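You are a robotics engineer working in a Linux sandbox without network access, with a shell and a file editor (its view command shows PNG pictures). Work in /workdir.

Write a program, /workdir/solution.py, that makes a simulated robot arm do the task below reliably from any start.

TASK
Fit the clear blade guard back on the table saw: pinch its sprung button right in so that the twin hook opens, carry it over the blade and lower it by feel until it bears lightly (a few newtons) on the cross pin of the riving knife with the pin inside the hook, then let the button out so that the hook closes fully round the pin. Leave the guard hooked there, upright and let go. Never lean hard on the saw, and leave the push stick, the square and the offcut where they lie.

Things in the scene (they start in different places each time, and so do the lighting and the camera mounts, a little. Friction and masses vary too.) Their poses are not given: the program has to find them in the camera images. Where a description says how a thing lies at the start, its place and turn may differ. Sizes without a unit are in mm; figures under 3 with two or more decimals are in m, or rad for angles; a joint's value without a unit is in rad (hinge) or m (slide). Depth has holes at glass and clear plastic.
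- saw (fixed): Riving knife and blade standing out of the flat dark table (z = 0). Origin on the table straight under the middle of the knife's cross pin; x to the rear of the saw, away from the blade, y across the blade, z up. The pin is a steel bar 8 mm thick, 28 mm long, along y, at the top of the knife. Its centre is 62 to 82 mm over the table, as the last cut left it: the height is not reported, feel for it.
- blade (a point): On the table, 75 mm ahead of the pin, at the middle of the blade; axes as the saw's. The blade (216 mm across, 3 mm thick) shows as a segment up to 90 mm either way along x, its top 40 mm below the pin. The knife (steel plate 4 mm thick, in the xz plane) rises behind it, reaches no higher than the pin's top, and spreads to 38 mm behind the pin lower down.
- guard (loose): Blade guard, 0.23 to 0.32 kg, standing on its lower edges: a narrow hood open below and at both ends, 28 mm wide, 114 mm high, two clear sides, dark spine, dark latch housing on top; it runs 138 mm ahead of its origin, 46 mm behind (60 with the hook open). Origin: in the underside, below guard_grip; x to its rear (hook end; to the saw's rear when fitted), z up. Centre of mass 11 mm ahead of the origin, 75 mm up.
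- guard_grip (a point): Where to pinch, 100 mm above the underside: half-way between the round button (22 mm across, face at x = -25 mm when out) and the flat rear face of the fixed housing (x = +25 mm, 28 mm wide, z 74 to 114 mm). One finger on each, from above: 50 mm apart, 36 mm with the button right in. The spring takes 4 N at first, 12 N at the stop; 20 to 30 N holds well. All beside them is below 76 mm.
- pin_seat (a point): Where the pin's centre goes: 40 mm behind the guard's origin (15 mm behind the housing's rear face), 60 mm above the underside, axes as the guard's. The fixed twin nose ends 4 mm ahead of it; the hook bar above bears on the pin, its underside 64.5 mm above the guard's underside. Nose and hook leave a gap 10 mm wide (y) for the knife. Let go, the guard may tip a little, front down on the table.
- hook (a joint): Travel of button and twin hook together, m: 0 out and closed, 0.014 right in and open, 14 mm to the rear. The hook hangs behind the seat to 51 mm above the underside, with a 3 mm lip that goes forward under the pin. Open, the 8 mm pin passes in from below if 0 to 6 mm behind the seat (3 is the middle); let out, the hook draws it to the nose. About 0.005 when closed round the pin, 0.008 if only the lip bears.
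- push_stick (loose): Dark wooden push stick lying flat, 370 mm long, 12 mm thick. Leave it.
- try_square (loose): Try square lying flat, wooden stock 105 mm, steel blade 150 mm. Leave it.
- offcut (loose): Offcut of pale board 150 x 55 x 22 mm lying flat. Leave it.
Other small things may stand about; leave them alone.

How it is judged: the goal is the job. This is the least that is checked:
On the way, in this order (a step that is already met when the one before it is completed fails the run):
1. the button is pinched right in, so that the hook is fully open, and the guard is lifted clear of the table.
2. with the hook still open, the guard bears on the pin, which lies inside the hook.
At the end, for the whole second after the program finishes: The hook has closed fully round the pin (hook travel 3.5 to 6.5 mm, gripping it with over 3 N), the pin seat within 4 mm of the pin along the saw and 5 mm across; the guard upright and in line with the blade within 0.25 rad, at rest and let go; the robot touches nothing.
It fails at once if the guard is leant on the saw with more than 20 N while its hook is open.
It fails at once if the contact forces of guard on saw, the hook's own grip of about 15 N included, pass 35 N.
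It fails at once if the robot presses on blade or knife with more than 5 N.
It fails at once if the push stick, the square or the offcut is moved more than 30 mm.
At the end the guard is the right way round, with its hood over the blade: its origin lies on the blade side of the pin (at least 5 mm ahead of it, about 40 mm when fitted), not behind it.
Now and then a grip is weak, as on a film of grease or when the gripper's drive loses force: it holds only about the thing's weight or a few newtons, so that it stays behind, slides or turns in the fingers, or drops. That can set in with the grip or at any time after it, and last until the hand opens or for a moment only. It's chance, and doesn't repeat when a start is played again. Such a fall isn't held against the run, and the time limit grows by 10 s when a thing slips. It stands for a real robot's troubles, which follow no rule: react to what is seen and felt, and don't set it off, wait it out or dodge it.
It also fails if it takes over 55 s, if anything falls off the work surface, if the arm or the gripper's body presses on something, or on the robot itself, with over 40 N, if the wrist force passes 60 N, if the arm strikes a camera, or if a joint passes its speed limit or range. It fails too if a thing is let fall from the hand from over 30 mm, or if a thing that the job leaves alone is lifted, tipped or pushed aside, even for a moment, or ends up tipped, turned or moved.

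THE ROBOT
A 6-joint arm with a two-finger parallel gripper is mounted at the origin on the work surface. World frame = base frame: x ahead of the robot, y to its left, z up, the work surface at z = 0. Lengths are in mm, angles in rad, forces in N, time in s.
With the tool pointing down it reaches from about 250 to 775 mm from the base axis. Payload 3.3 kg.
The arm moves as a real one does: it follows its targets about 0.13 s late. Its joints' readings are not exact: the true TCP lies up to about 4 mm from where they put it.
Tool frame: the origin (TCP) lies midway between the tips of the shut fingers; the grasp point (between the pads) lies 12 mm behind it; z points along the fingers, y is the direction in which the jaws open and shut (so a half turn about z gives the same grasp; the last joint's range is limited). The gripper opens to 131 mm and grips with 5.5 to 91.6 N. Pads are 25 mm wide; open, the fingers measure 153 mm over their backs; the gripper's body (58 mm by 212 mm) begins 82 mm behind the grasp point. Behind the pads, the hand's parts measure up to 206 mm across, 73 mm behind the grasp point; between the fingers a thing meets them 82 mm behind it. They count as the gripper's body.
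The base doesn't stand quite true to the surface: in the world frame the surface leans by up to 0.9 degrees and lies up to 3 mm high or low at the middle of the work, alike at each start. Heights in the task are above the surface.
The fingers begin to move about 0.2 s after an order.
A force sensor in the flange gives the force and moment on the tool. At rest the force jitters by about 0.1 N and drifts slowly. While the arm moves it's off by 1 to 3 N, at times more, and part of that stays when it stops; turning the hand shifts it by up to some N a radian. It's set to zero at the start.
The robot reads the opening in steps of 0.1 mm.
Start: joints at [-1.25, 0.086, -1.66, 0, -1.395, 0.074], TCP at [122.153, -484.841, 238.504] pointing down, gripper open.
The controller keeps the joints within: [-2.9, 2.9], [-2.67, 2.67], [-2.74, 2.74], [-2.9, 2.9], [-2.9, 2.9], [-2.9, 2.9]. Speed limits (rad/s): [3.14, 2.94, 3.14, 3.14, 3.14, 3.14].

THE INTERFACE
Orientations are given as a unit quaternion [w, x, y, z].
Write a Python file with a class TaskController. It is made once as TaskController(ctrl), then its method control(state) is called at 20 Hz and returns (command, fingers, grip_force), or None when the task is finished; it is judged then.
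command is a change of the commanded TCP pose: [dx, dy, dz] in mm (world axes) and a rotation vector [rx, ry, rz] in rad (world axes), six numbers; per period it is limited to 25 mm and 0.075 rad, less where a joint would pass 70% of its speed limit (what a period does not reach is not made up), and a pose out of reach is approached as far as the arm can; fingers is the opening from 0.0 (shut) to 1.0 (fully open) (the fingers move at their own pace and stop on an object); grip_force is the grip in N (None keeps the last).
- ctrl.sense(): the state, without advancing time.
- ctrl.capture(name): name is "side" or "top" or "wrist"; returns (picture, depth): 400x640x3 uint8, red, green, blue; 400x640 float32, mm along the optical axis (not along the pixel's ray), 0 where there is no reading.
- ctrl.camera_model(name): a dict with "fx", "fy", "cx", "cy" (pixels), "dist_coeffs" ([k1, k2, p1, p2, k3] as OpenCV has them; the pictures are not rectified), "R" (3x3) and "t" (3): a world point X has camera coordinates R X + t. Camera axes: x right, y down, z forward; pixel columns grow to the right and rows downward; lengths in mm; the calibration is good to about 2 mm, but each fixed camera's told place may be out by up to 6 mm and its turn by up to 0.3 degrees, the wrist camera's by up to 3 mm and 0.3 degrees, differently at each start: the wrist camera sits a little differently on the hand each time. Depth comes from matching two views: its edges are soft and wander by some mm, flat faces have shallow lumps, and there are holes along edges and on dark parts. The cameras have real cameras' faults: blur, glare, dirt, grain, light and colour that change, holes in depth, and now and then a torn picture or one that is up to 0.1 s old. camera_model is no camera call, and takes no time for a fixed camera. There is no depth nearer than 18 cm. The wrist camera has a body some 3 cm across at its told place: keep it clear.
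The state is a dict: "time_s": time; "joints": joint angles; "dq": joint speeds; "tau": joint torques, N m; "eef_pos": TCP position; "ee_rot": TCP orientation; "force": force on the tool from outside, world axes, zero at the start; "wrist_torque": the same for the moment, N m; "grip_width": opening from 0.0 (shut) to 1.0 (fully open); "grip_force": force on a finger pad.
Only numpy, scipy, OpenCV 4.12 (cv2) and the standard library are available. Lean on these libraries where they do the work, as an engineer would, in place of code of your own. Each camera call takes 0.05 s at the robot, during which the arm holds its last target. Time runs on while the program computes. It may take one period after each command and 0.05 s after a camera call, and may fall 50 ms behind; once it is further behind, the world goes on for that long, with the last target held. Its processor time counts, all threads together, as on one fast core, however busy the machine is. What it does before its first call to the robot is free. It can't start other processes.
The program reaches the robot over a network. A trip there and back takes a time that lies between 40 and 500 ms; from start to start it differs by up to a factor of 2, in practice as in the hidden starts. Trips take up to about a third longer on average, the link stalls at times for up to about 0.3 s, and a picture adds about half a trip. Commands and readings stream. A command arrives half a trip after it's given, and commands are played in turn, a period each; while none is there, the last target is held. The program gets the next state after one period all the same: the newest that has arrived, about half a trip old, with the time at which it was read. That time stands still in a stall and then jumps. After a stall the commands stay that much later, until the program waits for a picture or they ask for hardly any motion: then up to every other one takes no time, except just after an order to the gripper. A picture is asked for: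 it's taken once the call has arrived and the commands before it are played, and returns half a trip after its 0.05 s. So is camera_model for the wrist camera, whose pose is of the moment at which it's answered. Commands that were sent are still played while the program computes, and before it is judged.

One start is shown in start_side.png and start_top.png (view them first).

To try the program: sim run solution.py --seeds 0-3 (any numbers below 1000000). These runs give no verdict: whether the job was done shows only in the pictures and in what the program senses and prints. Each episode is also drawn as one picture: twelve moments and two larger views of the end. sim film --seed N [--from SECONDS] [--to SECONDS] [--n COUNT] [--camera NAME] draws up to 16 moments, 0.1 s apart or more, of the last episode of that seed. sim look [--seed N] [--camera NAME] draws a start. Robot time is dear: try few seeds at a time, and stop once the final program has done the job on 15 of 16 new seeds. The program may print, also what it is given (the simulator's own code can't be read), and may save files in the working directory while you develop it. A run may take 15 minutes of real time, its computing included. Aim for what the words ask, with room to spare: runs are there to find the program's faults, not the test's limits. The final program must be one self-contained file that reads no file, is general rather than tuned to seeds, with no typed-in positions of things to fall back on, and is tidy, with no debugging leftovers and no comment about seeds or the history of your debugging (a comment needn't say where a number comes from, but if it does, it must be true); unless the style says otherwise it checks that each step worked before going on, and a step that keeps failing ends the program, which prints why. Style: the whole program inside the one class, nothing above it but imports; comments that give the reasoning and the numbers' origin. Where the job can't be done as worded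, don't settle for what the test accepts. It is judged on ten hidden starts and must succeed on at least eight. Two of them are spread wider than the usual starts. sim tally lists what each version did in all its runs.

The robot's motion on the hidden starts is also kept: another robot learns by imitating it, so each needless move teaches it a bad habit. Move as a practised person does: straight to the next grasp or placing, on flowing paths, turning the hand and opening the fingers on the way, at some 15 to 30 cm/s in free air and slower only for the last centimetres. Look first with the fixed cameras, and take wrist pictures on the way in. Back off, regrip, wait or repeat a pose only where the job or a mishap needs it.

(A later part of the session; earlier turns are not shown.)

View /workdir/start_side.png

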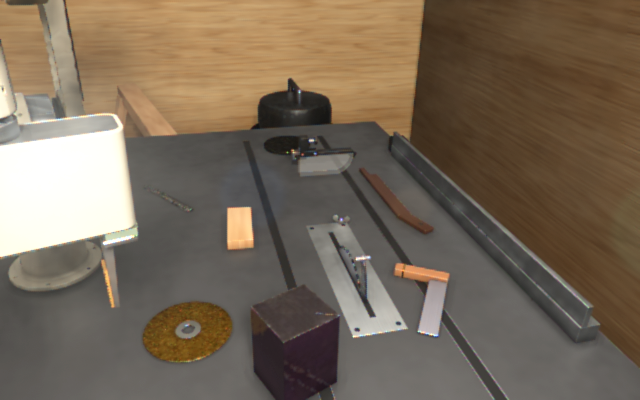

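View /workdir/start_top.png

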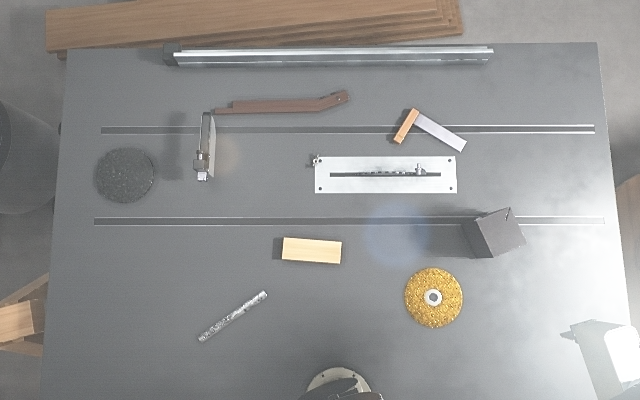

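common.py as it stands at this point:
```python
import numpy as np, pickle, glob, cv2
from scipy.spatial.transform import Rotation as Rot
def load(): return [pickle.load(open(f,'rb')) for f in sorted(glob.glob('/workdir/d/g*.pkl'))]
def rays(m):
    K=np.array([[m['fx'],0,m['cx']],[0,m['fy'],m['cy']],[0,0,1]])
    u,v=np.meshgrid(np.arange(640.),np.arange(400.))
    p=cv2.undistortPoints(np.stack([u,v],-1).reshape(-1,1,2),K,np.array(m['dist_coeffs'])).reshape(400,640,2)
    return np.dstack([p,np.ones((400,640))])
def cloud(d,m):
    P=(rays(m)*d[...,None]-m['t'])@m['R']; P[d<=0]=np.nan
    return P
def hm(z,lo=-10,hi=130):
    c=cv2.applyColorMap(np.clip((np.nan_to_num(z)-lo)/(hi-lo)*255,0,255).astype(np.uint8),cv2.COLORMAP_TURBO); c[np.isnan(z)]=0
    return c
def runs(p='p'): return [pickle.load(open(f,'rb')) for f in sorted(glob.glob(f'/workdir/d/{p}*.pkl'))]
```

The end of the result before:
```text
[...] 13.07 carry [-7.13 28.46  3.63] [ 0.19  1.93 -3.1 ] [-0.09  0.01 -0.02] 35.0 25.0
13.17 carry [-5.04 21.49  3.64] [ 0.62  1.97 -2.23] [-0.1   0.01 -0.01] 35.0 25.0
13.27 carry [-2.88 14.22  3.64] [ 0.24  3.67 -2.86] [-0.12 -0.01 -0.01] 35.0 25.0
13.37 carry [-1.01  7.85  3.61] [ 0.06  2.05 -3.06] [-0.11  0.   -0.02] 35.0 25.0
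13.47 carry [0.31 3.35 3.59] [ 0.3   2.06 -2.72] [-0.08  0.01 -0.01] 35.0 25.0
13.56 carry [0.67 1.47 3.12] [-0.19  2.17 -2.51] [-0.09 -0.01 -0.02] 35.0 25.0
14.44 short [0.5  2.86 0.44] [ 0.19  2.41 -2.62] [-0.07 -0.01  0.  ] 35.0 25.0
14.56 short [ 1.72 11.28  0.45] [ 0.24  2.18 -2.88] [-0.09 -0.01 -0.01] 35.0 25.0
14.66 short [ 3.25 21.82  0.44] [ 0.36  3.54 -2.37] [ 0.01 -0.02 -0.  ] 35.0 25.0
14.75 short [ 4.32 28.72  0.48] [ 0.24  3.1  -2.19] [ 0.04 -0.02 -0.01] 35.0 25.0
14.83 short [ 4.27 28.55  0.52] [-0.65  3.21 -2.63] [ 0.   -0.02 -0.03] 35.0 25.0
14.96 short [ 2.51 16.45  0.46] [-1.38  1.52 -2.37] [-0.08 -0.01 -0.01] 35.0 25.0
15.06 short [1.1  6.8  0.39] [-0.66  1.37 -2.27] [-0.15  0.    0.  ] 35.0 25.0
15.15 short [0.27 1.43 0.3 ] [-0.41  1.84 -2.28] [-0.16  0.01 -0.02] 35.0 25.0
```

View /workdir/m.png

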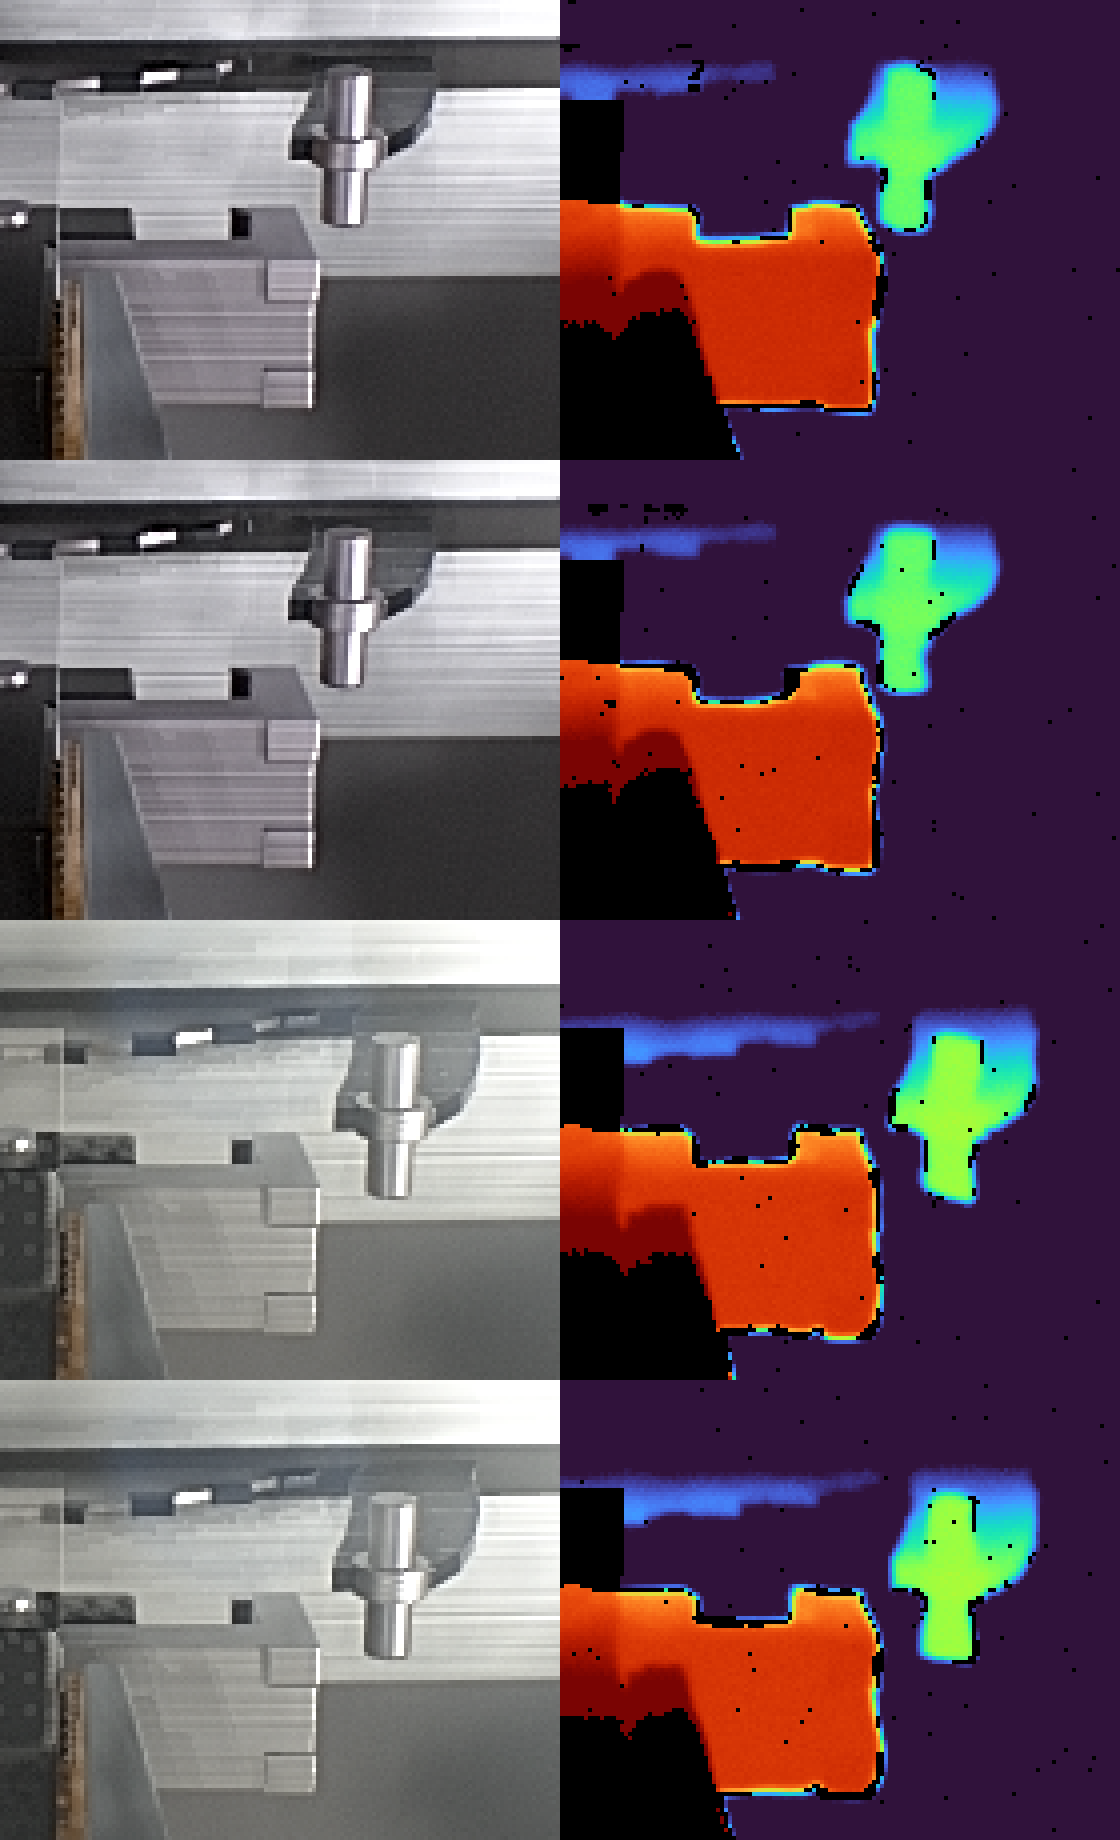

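```bash
cd /workdir; cat > v2.py <<'E'
from common import *
np.set_printoptions(precision=1,suppress=True,linewidth=200)
def draw(Q,x0,x1,y0,y1,a,b,c,lo,hi,s=6):
    im=np.zeros((int((y1-y0)*s),int((x1-x0)*s),3),np.uint8)
    for v in range(int(np.ceil(x0/10))*10,x1,10): cv2.line(im,(int((v-x0)*s),0),(int((v-x0)*s),9999),(60,60,60)); cv2.putText(im,str(v),(int((v-x0)*s),10),0,.35,(255,255,255))
    for v in range(int(np.ceil(y0/10))*10,y1,10): cv2.line(im,(0,int((y1-v)*s)),(9999,int((y1-v)*s)),(60,60,60)); cv2.putText(im,str(v),(0,int((y1-v)*s)),0,.35,(255,255,255))
    Q=Q[np.argsort(Q[:,c])]; col=hm(Q[:,c:c+1],lo,hi)[:,0]
    for q,k in zip(Q,col): cv2.circle(im,(int((q[a]-x0)*s),int((y1-q[b])*s)),1,k.tolist(),-1)
    return im
if __name__=='__main__':
  rows=[]
  for r in runs():
    p=r['pics'][6]; st=p[5]; R=Rot.from_quat(st['ee_rot'],scalar_first=True).as_matrix()
    P=cloud(p[3],p[4]).reshape(-1,3); P=P[np.isfinite(P[:,0])]
    T=(P-st['eef_pos'])@R; G=np.c_[T[:,1]+7,T[:,0],88-T[:,2]]
    G=G[(abs(G[:,1])<30)&(G[:,0]>-150)&(G[:,0]<130)]
    rows+= [draw(G,-150,130,-30,30,0,1,2,-60,110,5),draw(G,-150,130,-70,110,0,2,1,-20,20,5)]
  cv2.imwrite('m.png',np.vstack(rows[:2]));cv2.imwrite('m2.png',np.vstack(rows[2:]))
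E
python3 v2.py
```

View /workdir/m.png

View /workdir/m2.png

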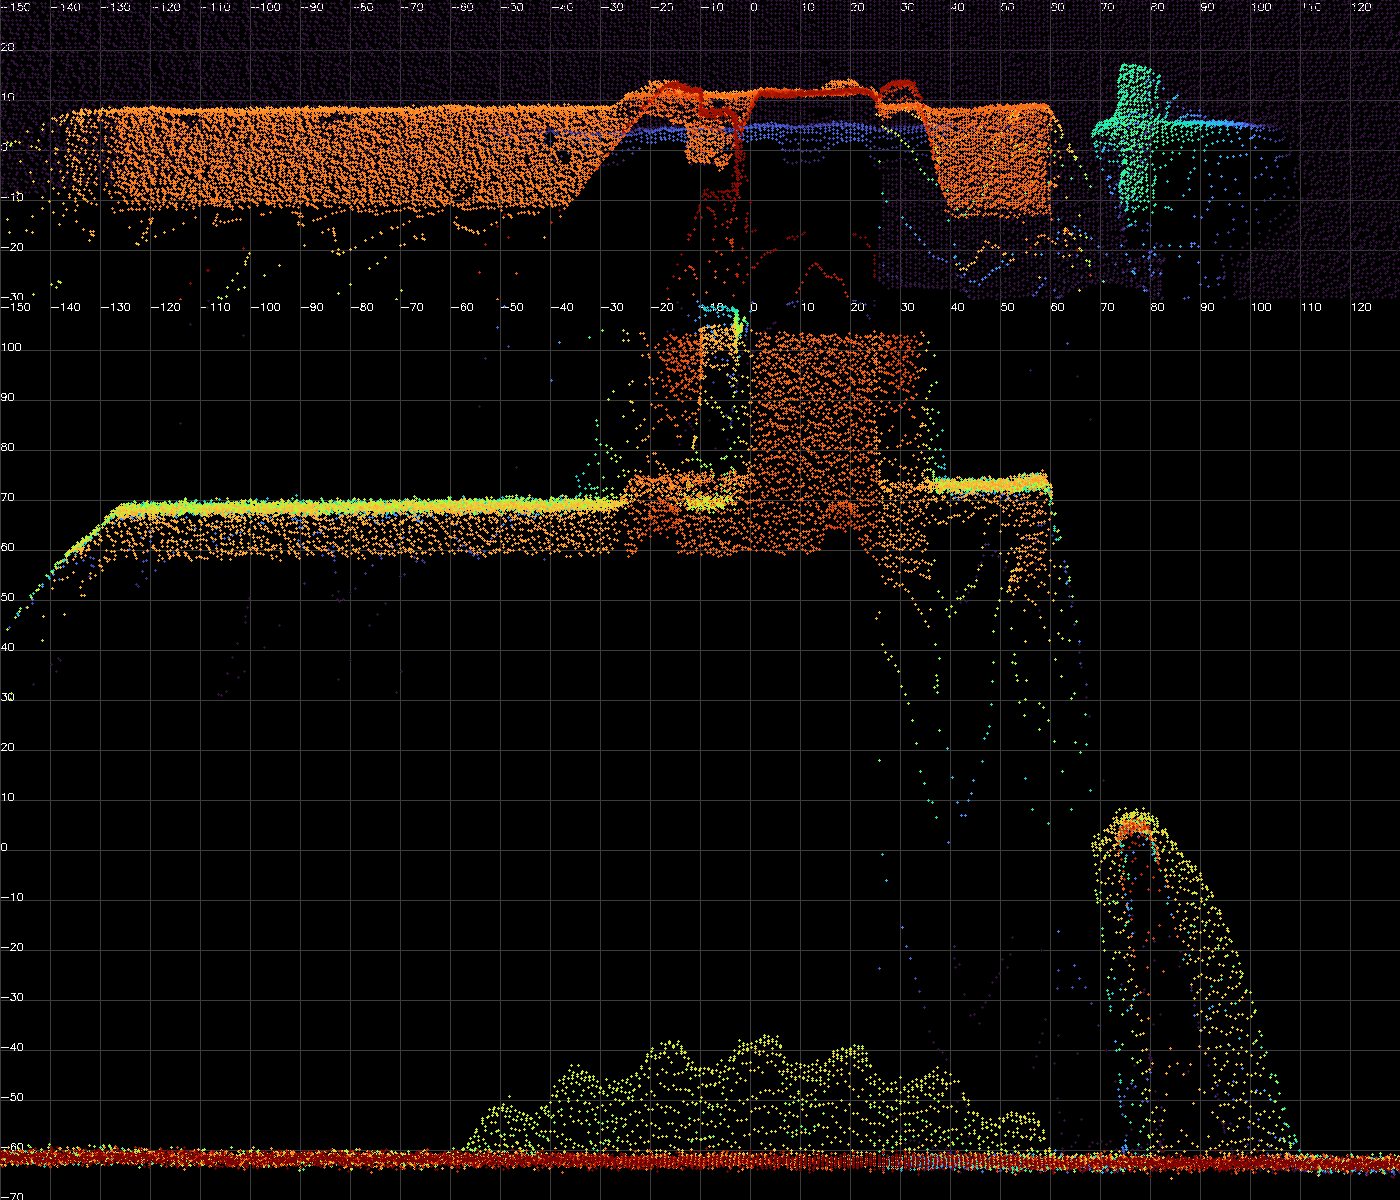

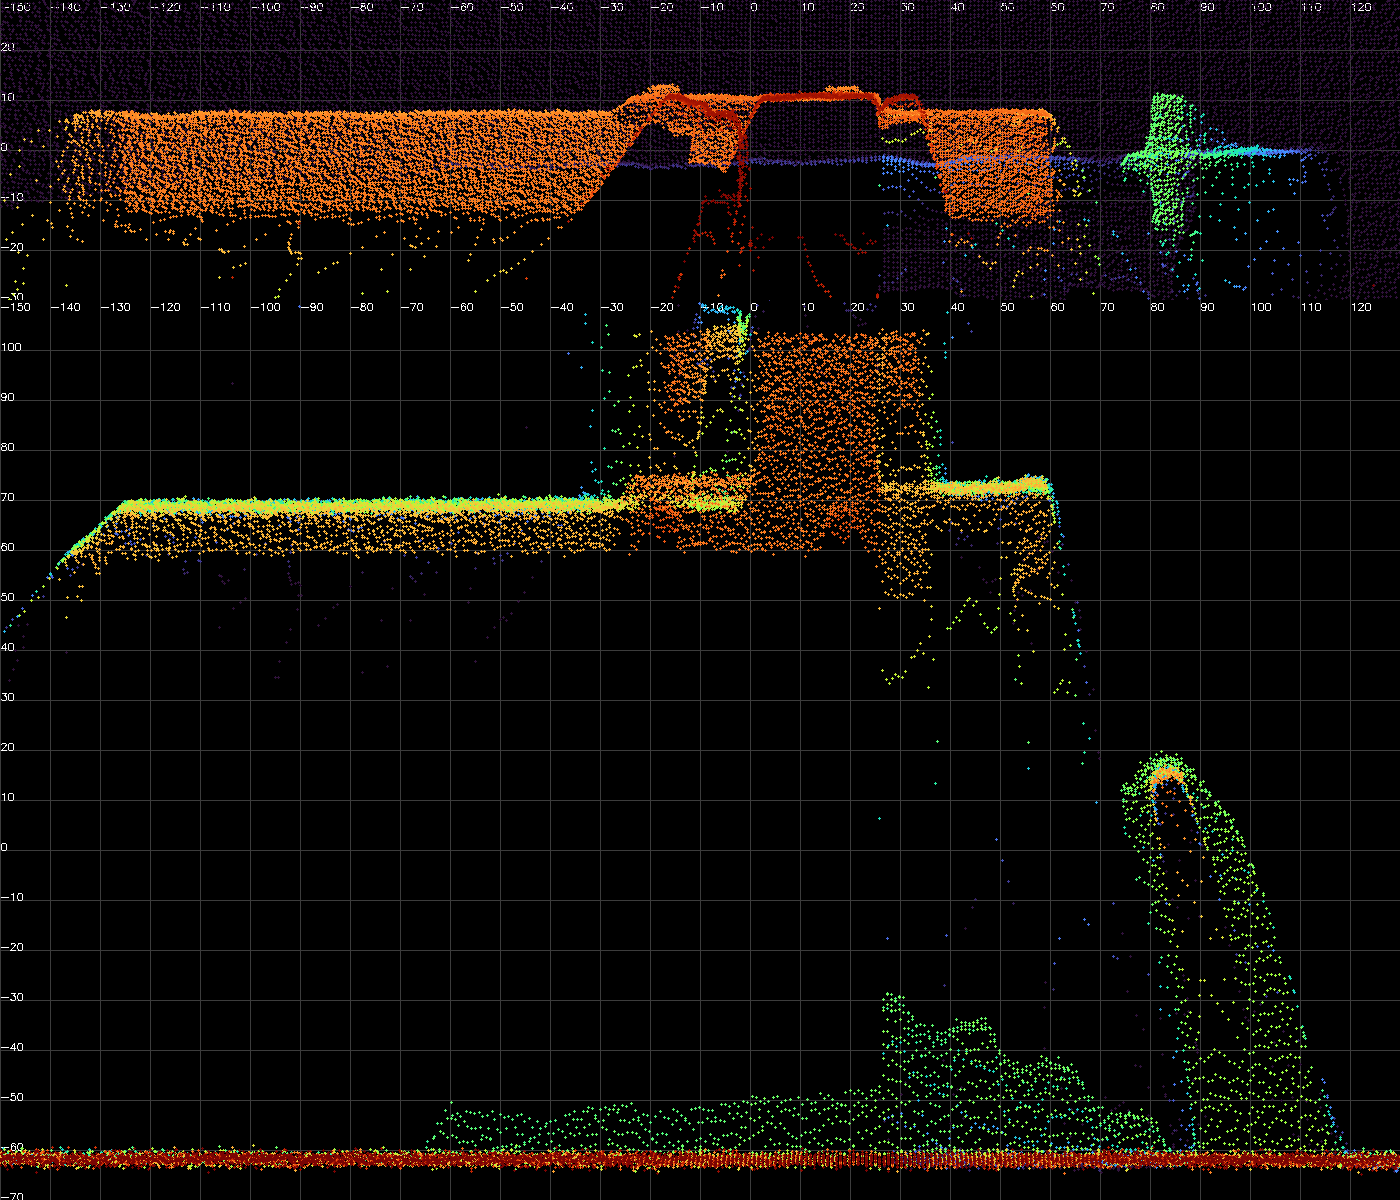

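```bash
cd /workdir; cat > solution.py <<'E'
import cv2
import numpy as np
from scipy import ndimage
from scipy.spatial.transform import Rotation


class TaskController:
    """Fits the blade guard on the riving knife's pin. Lengths in mm.

    The job is a generator that yields one arm command per period. A frame is a pair
    (origin, 3x3 axes) in world coordinates.
    """

    PERIOD = 0.05
    FULL_OPENING = 131.0
    GRIP_FORCE = 25.0
    PINCHED = 35.0
    WIDE = 76.0
    SPEED, TURN_SPEED = 290.0, 1.35
    WRIST_RANGE = 2.84

    SPINE_TOP, BAR_TOP = 69.3, 72.8
    HOLD = np.array([7.0, 0.0, 86.0])
    MOUTH = np.array([43.0, 0.0, 60.5])
    DOWN = np.diag([1.0, -1.0, -1.0])
    HAND_ON_GUARD = np.array([[0.0, 1.0, 0.0], [1.0, 0.0, 0.0], [0.0, 0.0, -1.0]])

    class Failure(Exception):
        """A step keeps failing: the program ends."""

    class Slip(Exception):
        """The guard is no longer held with its button right in."""

    def __init__(self, ctrl):
        self.ctrl = ctrl
        self.rays = {}
        self.opening = self.FULL_OPENING
        self.job = self.run()

    def control(self, state):
        self.state = state
        try:
            return next(self.job), self.opening / self.FULL_OPENING, self.GRIP_FORCE
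        except StopIteration:
            return None
        except self.Failure as why:
            print("Stopped:", why)
            return None

    def note(self, *a):
        pass

    # ------------------------------------------------------------------ geometry

    @staticmethod
    def wrap(angle):
        return (angle + np.pi) % (2 * np.pi) - np.pi

    @staticmethod
    def about_z(angle):
        return Rotation.from_rotvec([0.0, 0.0, angle]).as_matrix()

    @staticmethod
    def into(frame, points):
        return (points - frame[0]) @ frame[1]

    @staticmethod
    def out_of(frame, point):
        return frame[0] + frame[1] @ point

    @staticmethod
    def within(points, low, high):
        return points[np.all((points > low) & (points < high), axis=1)]

    @staticmethod
    def robust_fit(terms, values, bands):
        """Linear fit with a constant last, on the values within ever narrower bands."""
        terms = np.column_stack([terms, np.ones(len(values))])
        rest = values - np.median(values)
        for band in bands:
            near = abs(rest) < band
            fit = np.linalg.lstsq(terms[near], values[near], rcond=None)[0]
            rest = values - terms @ fit
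        return fit, abs(rest) < bands[-1]

    # ------------------------------------------------------------------ seeing

    def hand(self):
        turn = Rotation.from_quat(self.state["ee_rot"], scalar_first=True)
        return np.array(self.state["eef_pos"]), turn.as_matrix()

    def width(self):
        return self.state["grip_width"] * self.FULL_OPENING

    def look(self, name):
        picture, depth = self.ctrl.capture(name)
        self.state = self.ctrl.sense()
        if name == "wrist":
            model = self.wrist_model
            place, axes = self.hand()
            camera = place + axes @ self.mount[0], axes @ self.mount[1]
        else:
            model = self.ctrl.camera_model(name)
            camera = -model["R"].T @ model["t"], model["R"].T
        return self.digest(name, picture, depth, model, camera)

    def digest(self, name, picture, depth, model, camera):
        if name not in self.rays:
            matrix = np.array([[model["fx"], 0, model["cx"]], [0, model["fy"], model["cy"]], [0, 0, 1]])
            pixels = np.indices(depth.shape, np.float32)[::-1].reshape(2, -1).T
            flat = cv2.undistortPoints(pixels[:, None].copy(), matrix, np.array(model["dist_coeffs"]))
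            self.rays[name] = np.dstack([flat.reshape(*depth.shape, 2), np.ones_like(depth)])
        points = (self.rays[name] * depth[..., None]) @ camera[1].T + camera[0]
        reach = np.hypot(points[..., 0], points[..., 1])
        valid = (depth > 0) & (reach > 180) & (reach < 900)
        low = points[::4, ::4][valid[::4, ::4] & (abs(points[::4, ::4, 2]) < 25)]
        table, _ = self.robust_fit(low[:, :2], low[:, 2], (12, 8, 5, 4))
        height = np.where(valid, points[..., 2] - points[..., :2] @ table[:2] - table[2], 0.0)
        return dict(points=points, height=height, valid=valid, table=table, model=model,
                    camera=camera, grey=cv2.cvtColor(picture, cv2.COLOR_RGB2GRAY))

    def on_table(self, view, place, heading):
        slope = view["table"]
        lean = Rotation.from_rotvec([slope[1], -slope[0], 0.0]).as_matrix()
        return np.array([*place[:2], slope @ [*place[:2], 1.0]]), lean @ self.about_z(heading)

    @staticmethod
    def blobs(view, low, high, least):
        mask = (view["height"] > low) & (view["height"] < high)
        labels, _ = ndimage.label(cv2.dilate(mask.astype(np.uint8), np.ones((3, 3), np.uint8)))
        for number, box in enumerate(ndimage.find_objects(labels), 1):
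            own = (labels[box] == number) & mask[box]
            if own.sum() >= least:
                yield view["points"][box][own][:, :2], view["height"][box][own]

    def find_guard(self, view):
        for plan, height in self.blobs(view, 55, 122, 120):
            spine, housing = plan[abs(height - 69) < 7], plan[height > 102]
            if len(spine) < 60 or len(housing) < 12:
                continue
            middle = spine.mean(axis=0)
            spread, axes = np.linalg.eigh(np.cov(spine.T))
            rear = axes[:, 1] * np.sign((housing.mean(axis=0) - middle) @ axes[:, 1])
            front, back = np.percentile((plan - middle) @ rear, [1, 99])
            if spread[0] < 13 ** 2 and 140 < back - front < 215:
                face = np.percentile((housing - middle) @ rear, 96)
                return self.on_table(view, middle + (face - 24) * rear, np.arctan2(rear[1], rear[0]))
        return None

    def find_saw(self, view):
        model, best = view["model"], (0.0, None)
        grey = cv2.GaussianBlur(view["grey"].astype(np.float32), (0, 0), 0.8)
        turn, side, along, across = np.meshgrid(
            np.arange(-np.pi, np.pi, 0.025), np.arange(-9.0, 10, 3), np.arange(-210.0, -10, 10),
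            [-16.0, 0.0, 16.0], indexing="ij", sparse=True)
        offset = np.stack([along * np.cos(turn) - (side + across) * np.sin(turn),
                           along * np.sin(turn) + (side + across) * np.cos(turn)], -1)
        for plan, height in self.blobs(view, 38, 400, 8):
            top = np.percentile(height, 95)
            if not 45 < top < 100 or np.ptp(plan, axis=0).max() > 75:
                continue
            pin = np.median(plan[height > top - 15], axis=0)
            ground = pin + offset
            ground = np.concatenate([ground, ground @ view["table"][:2, None] + view["table"][2]], -1)
            seen = self.into(view["camera"], ground)
            shade = ndimage.map_coordinates(
                grey, [model["fy"] * seen[..., 1] / seen[..., 2] + model["cy"],
                       model["fx"] * seen[..., 0] / seen[..., 2] + model["cx"]], order=1, mode="nearest")
            contrast = np.sort(np.minimum(shade[..., 0], shade[..., 2]) - shade[..., 1], axis=2)
            score = contrast[..., 2:-2].mean(axis=2)
            i, j = np.unravel_index(score.argmax(), score.shape)
            self.note('saw cand', pin, top, score[i, j], turn.flat[i], side.flat[j])
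            if score[i, j] > max(best[0], 8):
                best = score[i, j], self.on_table(view, pin, turn.flat[i])
        return best[1]

    def fit_guard(self, view, frame, travel):
        cloud = view["points"][view["valid"] & (view["height"] > 40)]
        end = 46.0 + travel
        for slack, bands in ((14.0, (14, 8, 4, 2)), (5.0, (5, 3, 2))):
            local = self.into(frame, cloud)
            rise = np.array([0, 0, self.BAR_TOP - self.SPINE_TOP])
            spine = self.within(local, [-120, -11 - slack, 69 - 2 * slack], [-42, 11 + slack, 69 + slack])
            bar = self.within(local, [end - 18, -11 - slack, 73 - 2 * slack], [end + slack, 11 + slack, 73 + slack])
            if len(spine) < 500 or len(bar) < 100:
                return None
            strip = np.vstack([spine, bar - rise])
            plane, on_top = self.robust_fit(strip[:, :2], strip[:, 2], bands)
            top = strip[on_top]
            cuts = [top[abs(top[:, 0] - x) < 5] for x in (*range(-115, -40, 10), end - 13, end - 7)]
            sides = np.array([[cut[:, 0].mean(), *np.percentile(cut[:, 1], [3, 97])] for cut in cuts if len(cut) > 30])
            if len(sides) < 5:
                return None
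            whole = abs(sides[:, 2] - sides[:, 1] - 20) < 4
            if whole.sum() < 5:
                return None
            line = np.polyfit(sides[whole, 0], sides[whole, 1:].mean(axis=1), 1)
            self.note('widths', sides[:, 2] - sides[:, 1], sides[:, 1:].mean(axis=1) - np.polyval(line, sides[:, 0]))
            tail = top[top[:, 0] > 0]
            rows = [tail[abs(tail[:, 1] - np.polyval(line, end) - y) < 1, 0] for y in range(-8, 9, 2)]
            ends = [row.max() for row in rows if len(row) > 5]
            if len(ends) < 4:
                return None
            x = np.median(ends)
            y = np.polyval(line, x)
            corner = np.array([x, y, plane @ [x, y, 1.0]])
            turn = Rotation.from_rotvec([plane[1], -plane[0], line[0]]).as_matrix()
            frame = self.out_of(frame, corner - turn @ [end, 0.0, self.SPINE_TOP]), frame[1] @ turn
        return frame

    def fit_saw(self, view, saw):
        cloud = view["points"][view["valid"] & (view["height"] > 7) & (view["height"] < 92)]
        saw = self.on_table(view, saw[0], np.arctan2(saw[1][1, 0], saw[1][0, 0]))
        return saw

    # ------------------------------------------------------------------ moving

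    def as_pose(self, place, axes):
        bearing = np.arctan2(place[1], place[0])
        yaw = bearing + self.wrap(np.arctan2(axes[0, 1], -axes[1, 1]) - bearing)
        lean = Rotation.from_matrix(self.about_z(-yaw) @ axes @ self.DOWN).as_rotvec()
        return np.array([*place, yaw, *lean])
E
cat > v3.py <<'E'
from common import *
import time
from solution import TaskController as T
np.set_printoptions(precision=2,suppress=True,linewidth=200)
t=T(None); t.note=print
def view(n,im,d,m): return t.digest(n,im,d,m,(-m['R'].T@m['t'],m['R'].T))
def f(fr): return None if fr is None else (fr[0],Rot.from_matrix(fr[1]).as_euler('xyz').round(3).tolist())
for g in load():
  for n in ('top','side'):
    t0=time.process_time(); v=view(n,*g[n]); t1=time.process_time(); a=t.find_guard(v); b=t.find_saw(v)
    print(n,f(a),f(b),round(t1-t0,3),round(time.process_time()-t1,3))
for r in runs():
  for i,p in enumerate(r['pics']):
    if p[0]!='wrist': continue
    v=view(p[0],*p[2:5]); t.state=p[5]; H=t.hand()
    if p[1]=='guard': a=t.find_guard(v); print(f(a),f(t.fit_guard(v,a,0)))
    elif p[1]!='atgrip':
      A=H[1]@t.HAND_ON_GUARD.T; a=(H[0]-A@[7,0,88],A); b=t.fit_guard(v,a,14); print(p[1],f((t.into(a,b[0]),A.T@b[1])))
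E
python3 v3.py
```

```text
Traceback (most recent call last):
  File "/workdir/v3.py", line 5, in <module>
    t=T(None); t.note=print
  File "/workdir/solution.py", line 38, in __init__
    self.job = self.run()
               ^^^^^^^^
AttributeError: 'TaskController' object has no attribute 'run'
```

```bash
cd /workdir; sed -i 's/^t=T(None)/T.run=lambda s:None\nt=T(None)/' v3.py; python3 v3.py
```

```text
saw cand [ 541.5  -203.18] 80.49561977101754 141.91164 -1.741592653589798 -3.0
top (array([578.01, 194.91,   4.47]), [0.004, 0.001, -0.278]) (array([ 541.5 , -203.18,    2.76]), [-0.0, 0.004, -1.742]) 0.052 0.029
side (array([576.04, 194.76,  -7.91]), [0.005, 0.004, -0.269]) None 0.036 0.007
saw cand [ 505.68 -200.37] 72.24520916448701 132.73816 -1.6915926535897983 0.0
top (array([433.3 , 183.87,   1.46]), [-0.007, -0.001, 2.55]) (array([ 505.68, -200.37,   -0.67]), [0.002, 0.006, -1.692]) 0.009 0.018
saw cand [ 511.68 -188.16] 75.38602388812144 79.498405 -1.6915926535897983 0.0
side (array([431.34, 186.68,  -1.79]), [-0.008, 0.002, 2.551]) (array([ 511.68, -188.16,   -3.56]), [0.005, 0.007, -1.692]) 0.011 0.017
saw cand [ 485.49 -209.64] 67.2277296815915 139.7484 -1.5415926535897988 3.0
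top (array([557.39, 282.88,  -0.33]), [0.0, -0.0, 0.309]) (array([ 485.49, -209.64,   -0.43]), [0.0, 0.0, -1.542]) 0.009 0.018
saw cand [ 492.06 -198.42] 64.82203773519724 45.157738 -1.5665926535897987 -3.0
side (array([569.47, 291.33,  -7.93]), [-0.0, -0.002, 0.341]) (array([ 492.06, -198.42,   -8.31]), [0.002, 0.0, -1.567]) 0.009 0.017
saw cand [ 567.01 -173.59] 75.66148730926743 143.52734 -1.7165926535897982 0.0
top (array([479.85, 352.16,  -3.06]), [-0.001, -0.006, 1.657]) (array([ 567.01, -173.59,   -6.3 ]), [-0.0, 0.006, -1.717]) 0.008 0.018
side (array([478.21, 358.96,  -4.77]), [0.001, -0.006, 1.659]) None 0.009 0.007
saw cand [ 527.65 -117.04] 69.73252198943419 70.35633 -1.4415926535897992 0.0
top (array([520.73, 320.82,  -4.44]), [-0.009, 0.004, -2.933]) (array([ 527.65, -117.04,   -8.47]), [0.003, 0.009, -1.442]) 0.009 0.018
saw cand [ 530.43 -128.09] 68.73631001737067 32.83883 -1.4415926535897992 -3.0
side (array([525.39, 305.01,  -3.06]), [-0.004, 0.0, -2.927]) (array([ 530.43, -128.09,   -4.84]), [0.0, 0.004, -1.442]) 0.008 0.017
saw cand [ 557.08 -143.15] 64.88776984986661 124.74844 -1.6415926535897984 3.0
top (array([634.32, 125.29,  -6.12]), [0.004, 0.003, -0.9]) (array([ 557.08, -143.15,   -7.53]), [0.001, 0.005, -1.642]) 0.009 0.018
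saw cand [ 558.9  -139.87] 63.88134811849553 64.263016 -1.6415926535897984 -3.0
side (array([629.76, 120.29,   2.24]), [0.007, 0.003, -0.925]) (array([ 558.9 , -139.87,    0.21]), [0.003, 0.007, -1.642]) 0.008 0.017
saw cand [ 533.12 -196.9 ] 81.21468955848556 123.55081 -1.6165926535897985 -3.0
top (array([565.25, 235.69,  -4.12]), [-0.001, -0.004, 0.742]) (array([ 533.12, -196.9 ,   -5.02]), [0.004, 0.002, -1.617]) 0.009 0.017
side (array([571.48, 236.28,  -0.14]), [-0.0, -0.007, 0.725]) None 0.007 0.006
saw cand [ 540.38 -133.78] 69.86554705655146 144.97534 -1.6665926535897984 0.0
top (array([581.02, 324.49,  -4.07]), [0.006, -0.004, -0.338]) (array([ 540.38, -133.78,   -6.15]), [0.005, 0.005, -1.667]) 0.009 0.017
saw cand [ 539.24 -121.19] 69.02364069799974 83.36528 -1.6915926535897983 -6.0
side (array([572.13, 323.35,   0.28]), [0.005, 0.0, -0.337]) (array([ 539.24, -121.19,   -2.04]), [0.001, 0.005, -1.692]) 0.008 0.016
saw cand [ 509.23 -126.17] 78.74700286086897 127.45441 -1.516592653589799 -3.0
top (array([409.66, 227.25,   0.32]), [-0.002, 0.003, -2.576]) (array([ 509.23, -126.17,   -0.71]), [0.001, 0.003, -1.517]) 0.009 0.02
saw cand [ 513.81 -129.43] 79.8784007078272 66.21573 -1.516592653589799 -9.0
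side (array([410.5 , 216.41,  -3.48]), [-0.001, 0.002, -2.544]) (array([ 513.81, -129.43,   -3.99]), [0.001, 0.002, -1.517]) 0.008 0.016
saw cand [ 569.78 -196.74] 80.00750134052716 84.37573 -1.491592653589799 0.0
top (array([652.28, 214.52,  -0.43]), [-0.003, 0.003, -3.018]) (array([ 569.78, -196.74,   -1.92]), [0.003, 0.003, -1.492]) 0.008 0.017
saw cand [ 562.36 -189.95] 80.20665629039826 42.856888 -1.491592653589799 -3.0
side (array([642.14, 214.39,  -7.36]), [-0.009, -0.0, -2.994]) (array([ 562.36, -189.95,  -10.73]), [-0.001, 0.009, -1.492]) 0.008 0.016
saw cand [ 568.88 -203.96] 75.0730651758373 149.69193 -1.6915926535897983 0.0
top (array([452.35, 218.88,  -4.23]), [0.004, 0.009, -1.023]) (array([ 568.88, -203.96,   -8.31]), [-0.002, 0.009, -1.692]) 0.008 0.018
saw cand [ 575.44 -198.74] 71.95246036742749 40.636253 -1.6665926535897984 -3.0
side (array([452.38, 215.39,   2.  ]), [0.005, 0.005, -1.026]) (array([ 575.44, -198.74,   -0.7 ]), [0.001, 0.007, -1.667]) 0.008 0.016
saw cand [ 484.25 -174.94] 65.65941683141808 84.71379 -1.7165926535897982 0.0
top (array([601.17, 207.06,  -7.17]), [0.004, -0.002, 0.624]) (array([ 484.25, -174.94,   -8.91]), [-0.002, 0.005, -1.717]) 0.009 0.018
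saw cand [ 492.56 -170.24] 65.56342879587699 70.650055 -1.7165926535897982 -3.0
side None (array([ 492.56, -170.24,    0.97]), [0.003, 0.007, -1.717]) 0.008 0.016
widths [18.75 19.73 19.8  19.39 19.32 19.15 19.23 19.6  20.   19.87] [-0.18  0.15 -0.01  0.38 -0.    0.   -0.27 -0.18  0.25 -0.14]
widths [18.74 19.71 19.75 19.37 19.33 19.18 19.21 19.63 20.22 20.06] [-0.18  0.14 -0.02  0.3   0.    0.05 -0.23 -0.13  0.21 -0.14]
(array([561.99, 293.02,  -0.18]), [0.002, -0.005, 0.345]) (array([563.48, 288.75,   0.07]), [-0.022, -0.003, 0.327])
widths [18.65 19.12 19.4  18.67 18.79 18.48 19.11 19.33 19.67 20.11] [-0.19  0.04 -0.09  0.53 -0.09 -0.07  0.06 -0.23  0.28 -0.24]
widths [18.67 19.   19.5  18.68 18.8  18.56 19.16 19.04 19.73 20.03] [-0.2   0.03 -0.08  0.55 -0.12 -0.08  0.12 -0.26  0.27 -0.23]
(array([561.8 , 293.13,  -0.61]), [0.002, -0.004, 0.346]) (array([563.26, 288.89,  -0.34]), [-0.016, -0.003, 0.325])
widths [18.36 18.66 18.07 18.66 18.83 18.66 18.17 18.72 19.95 20.06] [ 0.05 -0.03 -0.35  0.24  0.05 -0.01  0.02  0.09 -0.15  0.09]
widths [18.43 18.7  18.05 18.46 18.8  18.53 18.21 18.67 20.06 20.05] [ 0.07 -0.02 -0.35  0.17  0.04 -0.04  0.04  0.17 -0.17  0.1 ]
close (array([-0.1 , -3.15, -0.04]), [-0.021, -0.003, 0.003])
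widths [18.03 18.05 18.02 18.17 18.46 18.59 18.53 18.72 19.44 20.11] [-0.11 -0.31  0.08  0.32  0.25 -0.19 -0.08  0.12  0.02 -0.09]
widths [18.06 17.96 18.07 18.2  18.42 18.72 18.55 18.75 19.44 20.21] [-0.09 -0.31 -0.03  0.33  0.23 -0.16 -0.04  0.16  0.   -0.1 ]
lift (array([ 0.4 , -3.45, -0.  ]), [-0.025, -0.009, 0.001])
widths [17.96 17.97 17.7  18.18 18.15 18.24 18.64 18.61 19.49 20.14] [-0.14 -0.04  0.18  0.07 -0.04 -0.2   0.11  0.12  0.01 -0.06]
widths [18.17 17.97 17.64 18.09 18.31 18.34 18.6  18.67 19.45 20.18] [-0.2  -0.03  0.19  0.06 -0.06 -0.2   0.18  0.14 -0.07 -0.02]
short (array([ 0.34, -3.33, -0.13]), [-0.024, -0.008, 0.001])
widths [18.05 17.34 17.86 18.12 18.5  18.55 18.81 17.98 19.82 20.02] [-0.18  0.11  0.11 -0.07 -0.08 -0.23 -0.05  0.52 -0.1  -0.01]
widths [18.11 17.39 17.91 18.13 18.27 18.58 18.73 18.13 19.73 20.02] [-0.14  0.12  0.07 -0.07 -0.16 -0.17 -0.    0.48 -0.14  0.02]
short (array([ 0.48, -3.19, -0.12]), [-0.021, -0.008, 0.001])
widths [18.03 18.32 17.9  17.95 18.4  18.28 18.6  18.58 19.47 20.12] [ 0.1  -0.17 -0.16 -0.05  0.09 -0.1   0.25  0.15 -0.17  0.06]
widths [18.14 18.32 17.8  17.94 18.35 18.26 18.63 18.43 19.54 20.08] [ 0.07 -0.17 -0.19 -0.03  0.09 -0.1   0.3   0.15 -0.19  0.06]
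over (array([ 0.05, -3.44, -0.12]), [-0.023, -0.009, -0.0])
widths [18.81 18.22 18.23 18.8  18.68 18.56 19.04 18.03 19.47 19.78] [-0.33  0.06 -0.1  -0.16  0.14  0.58 -0.21  0.24 -0.23  0.01]
widths [18.93 18.26 18.07 18.93 18.8  18.91 19.02 18.09 19.27 19.66] [-0.25  0.09 -0.29 -0.07  0.19  0.42 -0.13  0.27 -0.13 -0.08]
(array([430.21, 183.74,  -2.82]), [-0.007, -0.002, 2.558]) (array([432.63, 188.06,  -2.52]), [-0.02, -0.0, 2.535])
widths [18.58 18.25 18.39 18.74 18.27 19.18 18.73 17.92 19.05 19.73] [-0.4  -0.05 -0.4   0.01  0.42  0.34  0.23  0.22 -0.12 -0.24]
widths [18.79 18.36 18.35 18.78 18.4  19.   18.71 17.95 18.96 19.76] [-0.47 -0.09 -0.36 -0.02  0.47  0.35  0.32  0.19 -0.15 -0.25]
(array([430.31, 184.12,  -2.69]), [-0.007, -0.002, 2.556]) (array([432.58, 188.17,  -2.48]), [-0.022, 0.001, 2.537])
widths [18.09 18.37 18.63 20.19 19.17 19.32 18.98 18.74 19.7  20.17] [ 0.04  0.58 -0.02 -0.43 -0.16 -0.24  0.05  0.08  0.15 -0.04]
widths [18.14 18.38 18.59 20.24 19.26 19.52 19.12 18.89 19.79 20.21] [ 0.03  0.58 -0.06 -0.4  -0.12 -0.27  0.04  0.1   0.16 -0.05]
close (array([ 0.11, -4.87, -0.05]), [-0.034, -0.0, 0.003])
widths [18.77 18.59 18.73 19.05 18.25 18.55 18.5  18.2  19.43 20.05] [-0.21  0.19 -0.09 -0.01 -0.1  -0.09  0.11  0.31  0.07 -0.18]
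widths [18.85 18.59 18.76 18.98 18.26 18.62 18.51 18.28 19.42 20.13] [-0.22  0.18 -0.09 -0.06 -0.11 -0.05  0.12  0.37  0.06 -0.2 ]
lift (array([ 0.12, -5.34,  0.09]), [-0.04, -0.003, 0.002])
widths [18.49 18.41 18.78 18.79 18.18 18.68 18.63 18.66 19.98 20.24] [-0.34  0.31 -0.03 -0.    0.07 -0.21  0.06  0.21  0.   -0.08]
widths [18.51 18.43 18.86 18.8  18.09 18.63 18.77 18.64 20.02 20.27] [-0.34  0.3  -0.    0.01 -0.02 -0.18  0.1   0.23 -0.04 -0.05]
short (array([ 0.22, -5.24, -0.35]), [-0.039, -0.003, 0.001])
widths [18.38 18.44 18.64 19.09 18.1  18.21 18.4  18.42 19.96 20.06] [-0.15  0.18 -0.14  0.08  0.02  0.06 -0.11  0.06 -0.03  0.01]
widths [18.44 18.39 18.76 18.95 18.29 18.17 18.43 18.59 19.9  19.98] [-0.17  0.2  -0.1   0.07 -0.1   0.11 -0.05  0.08 -0.08  0.04]
short (array([-0.02, -5.14, -0.21]), [-0.037, -0.003, 0.0])
widths [18.37 17.84 18.12 19.2  18.3  18.49 18.53 18.73 19.9  20.27] [-0.29  0.28 -0.01  0.06 -0.04  0.05 -0.   -0.03  0.05 -0.06]
widths [18.34 17.87 18.03 19.   18.36 18.51 18.19 18.69 20.01 20.34] [-0.34  0.28 -0.13  0.    0.04  0.01  0.2   0.04  0.   -0.1 ]
over (array([-0.21, -5.03, -0.16]), [-0.036, -0.003, 0.0])
```

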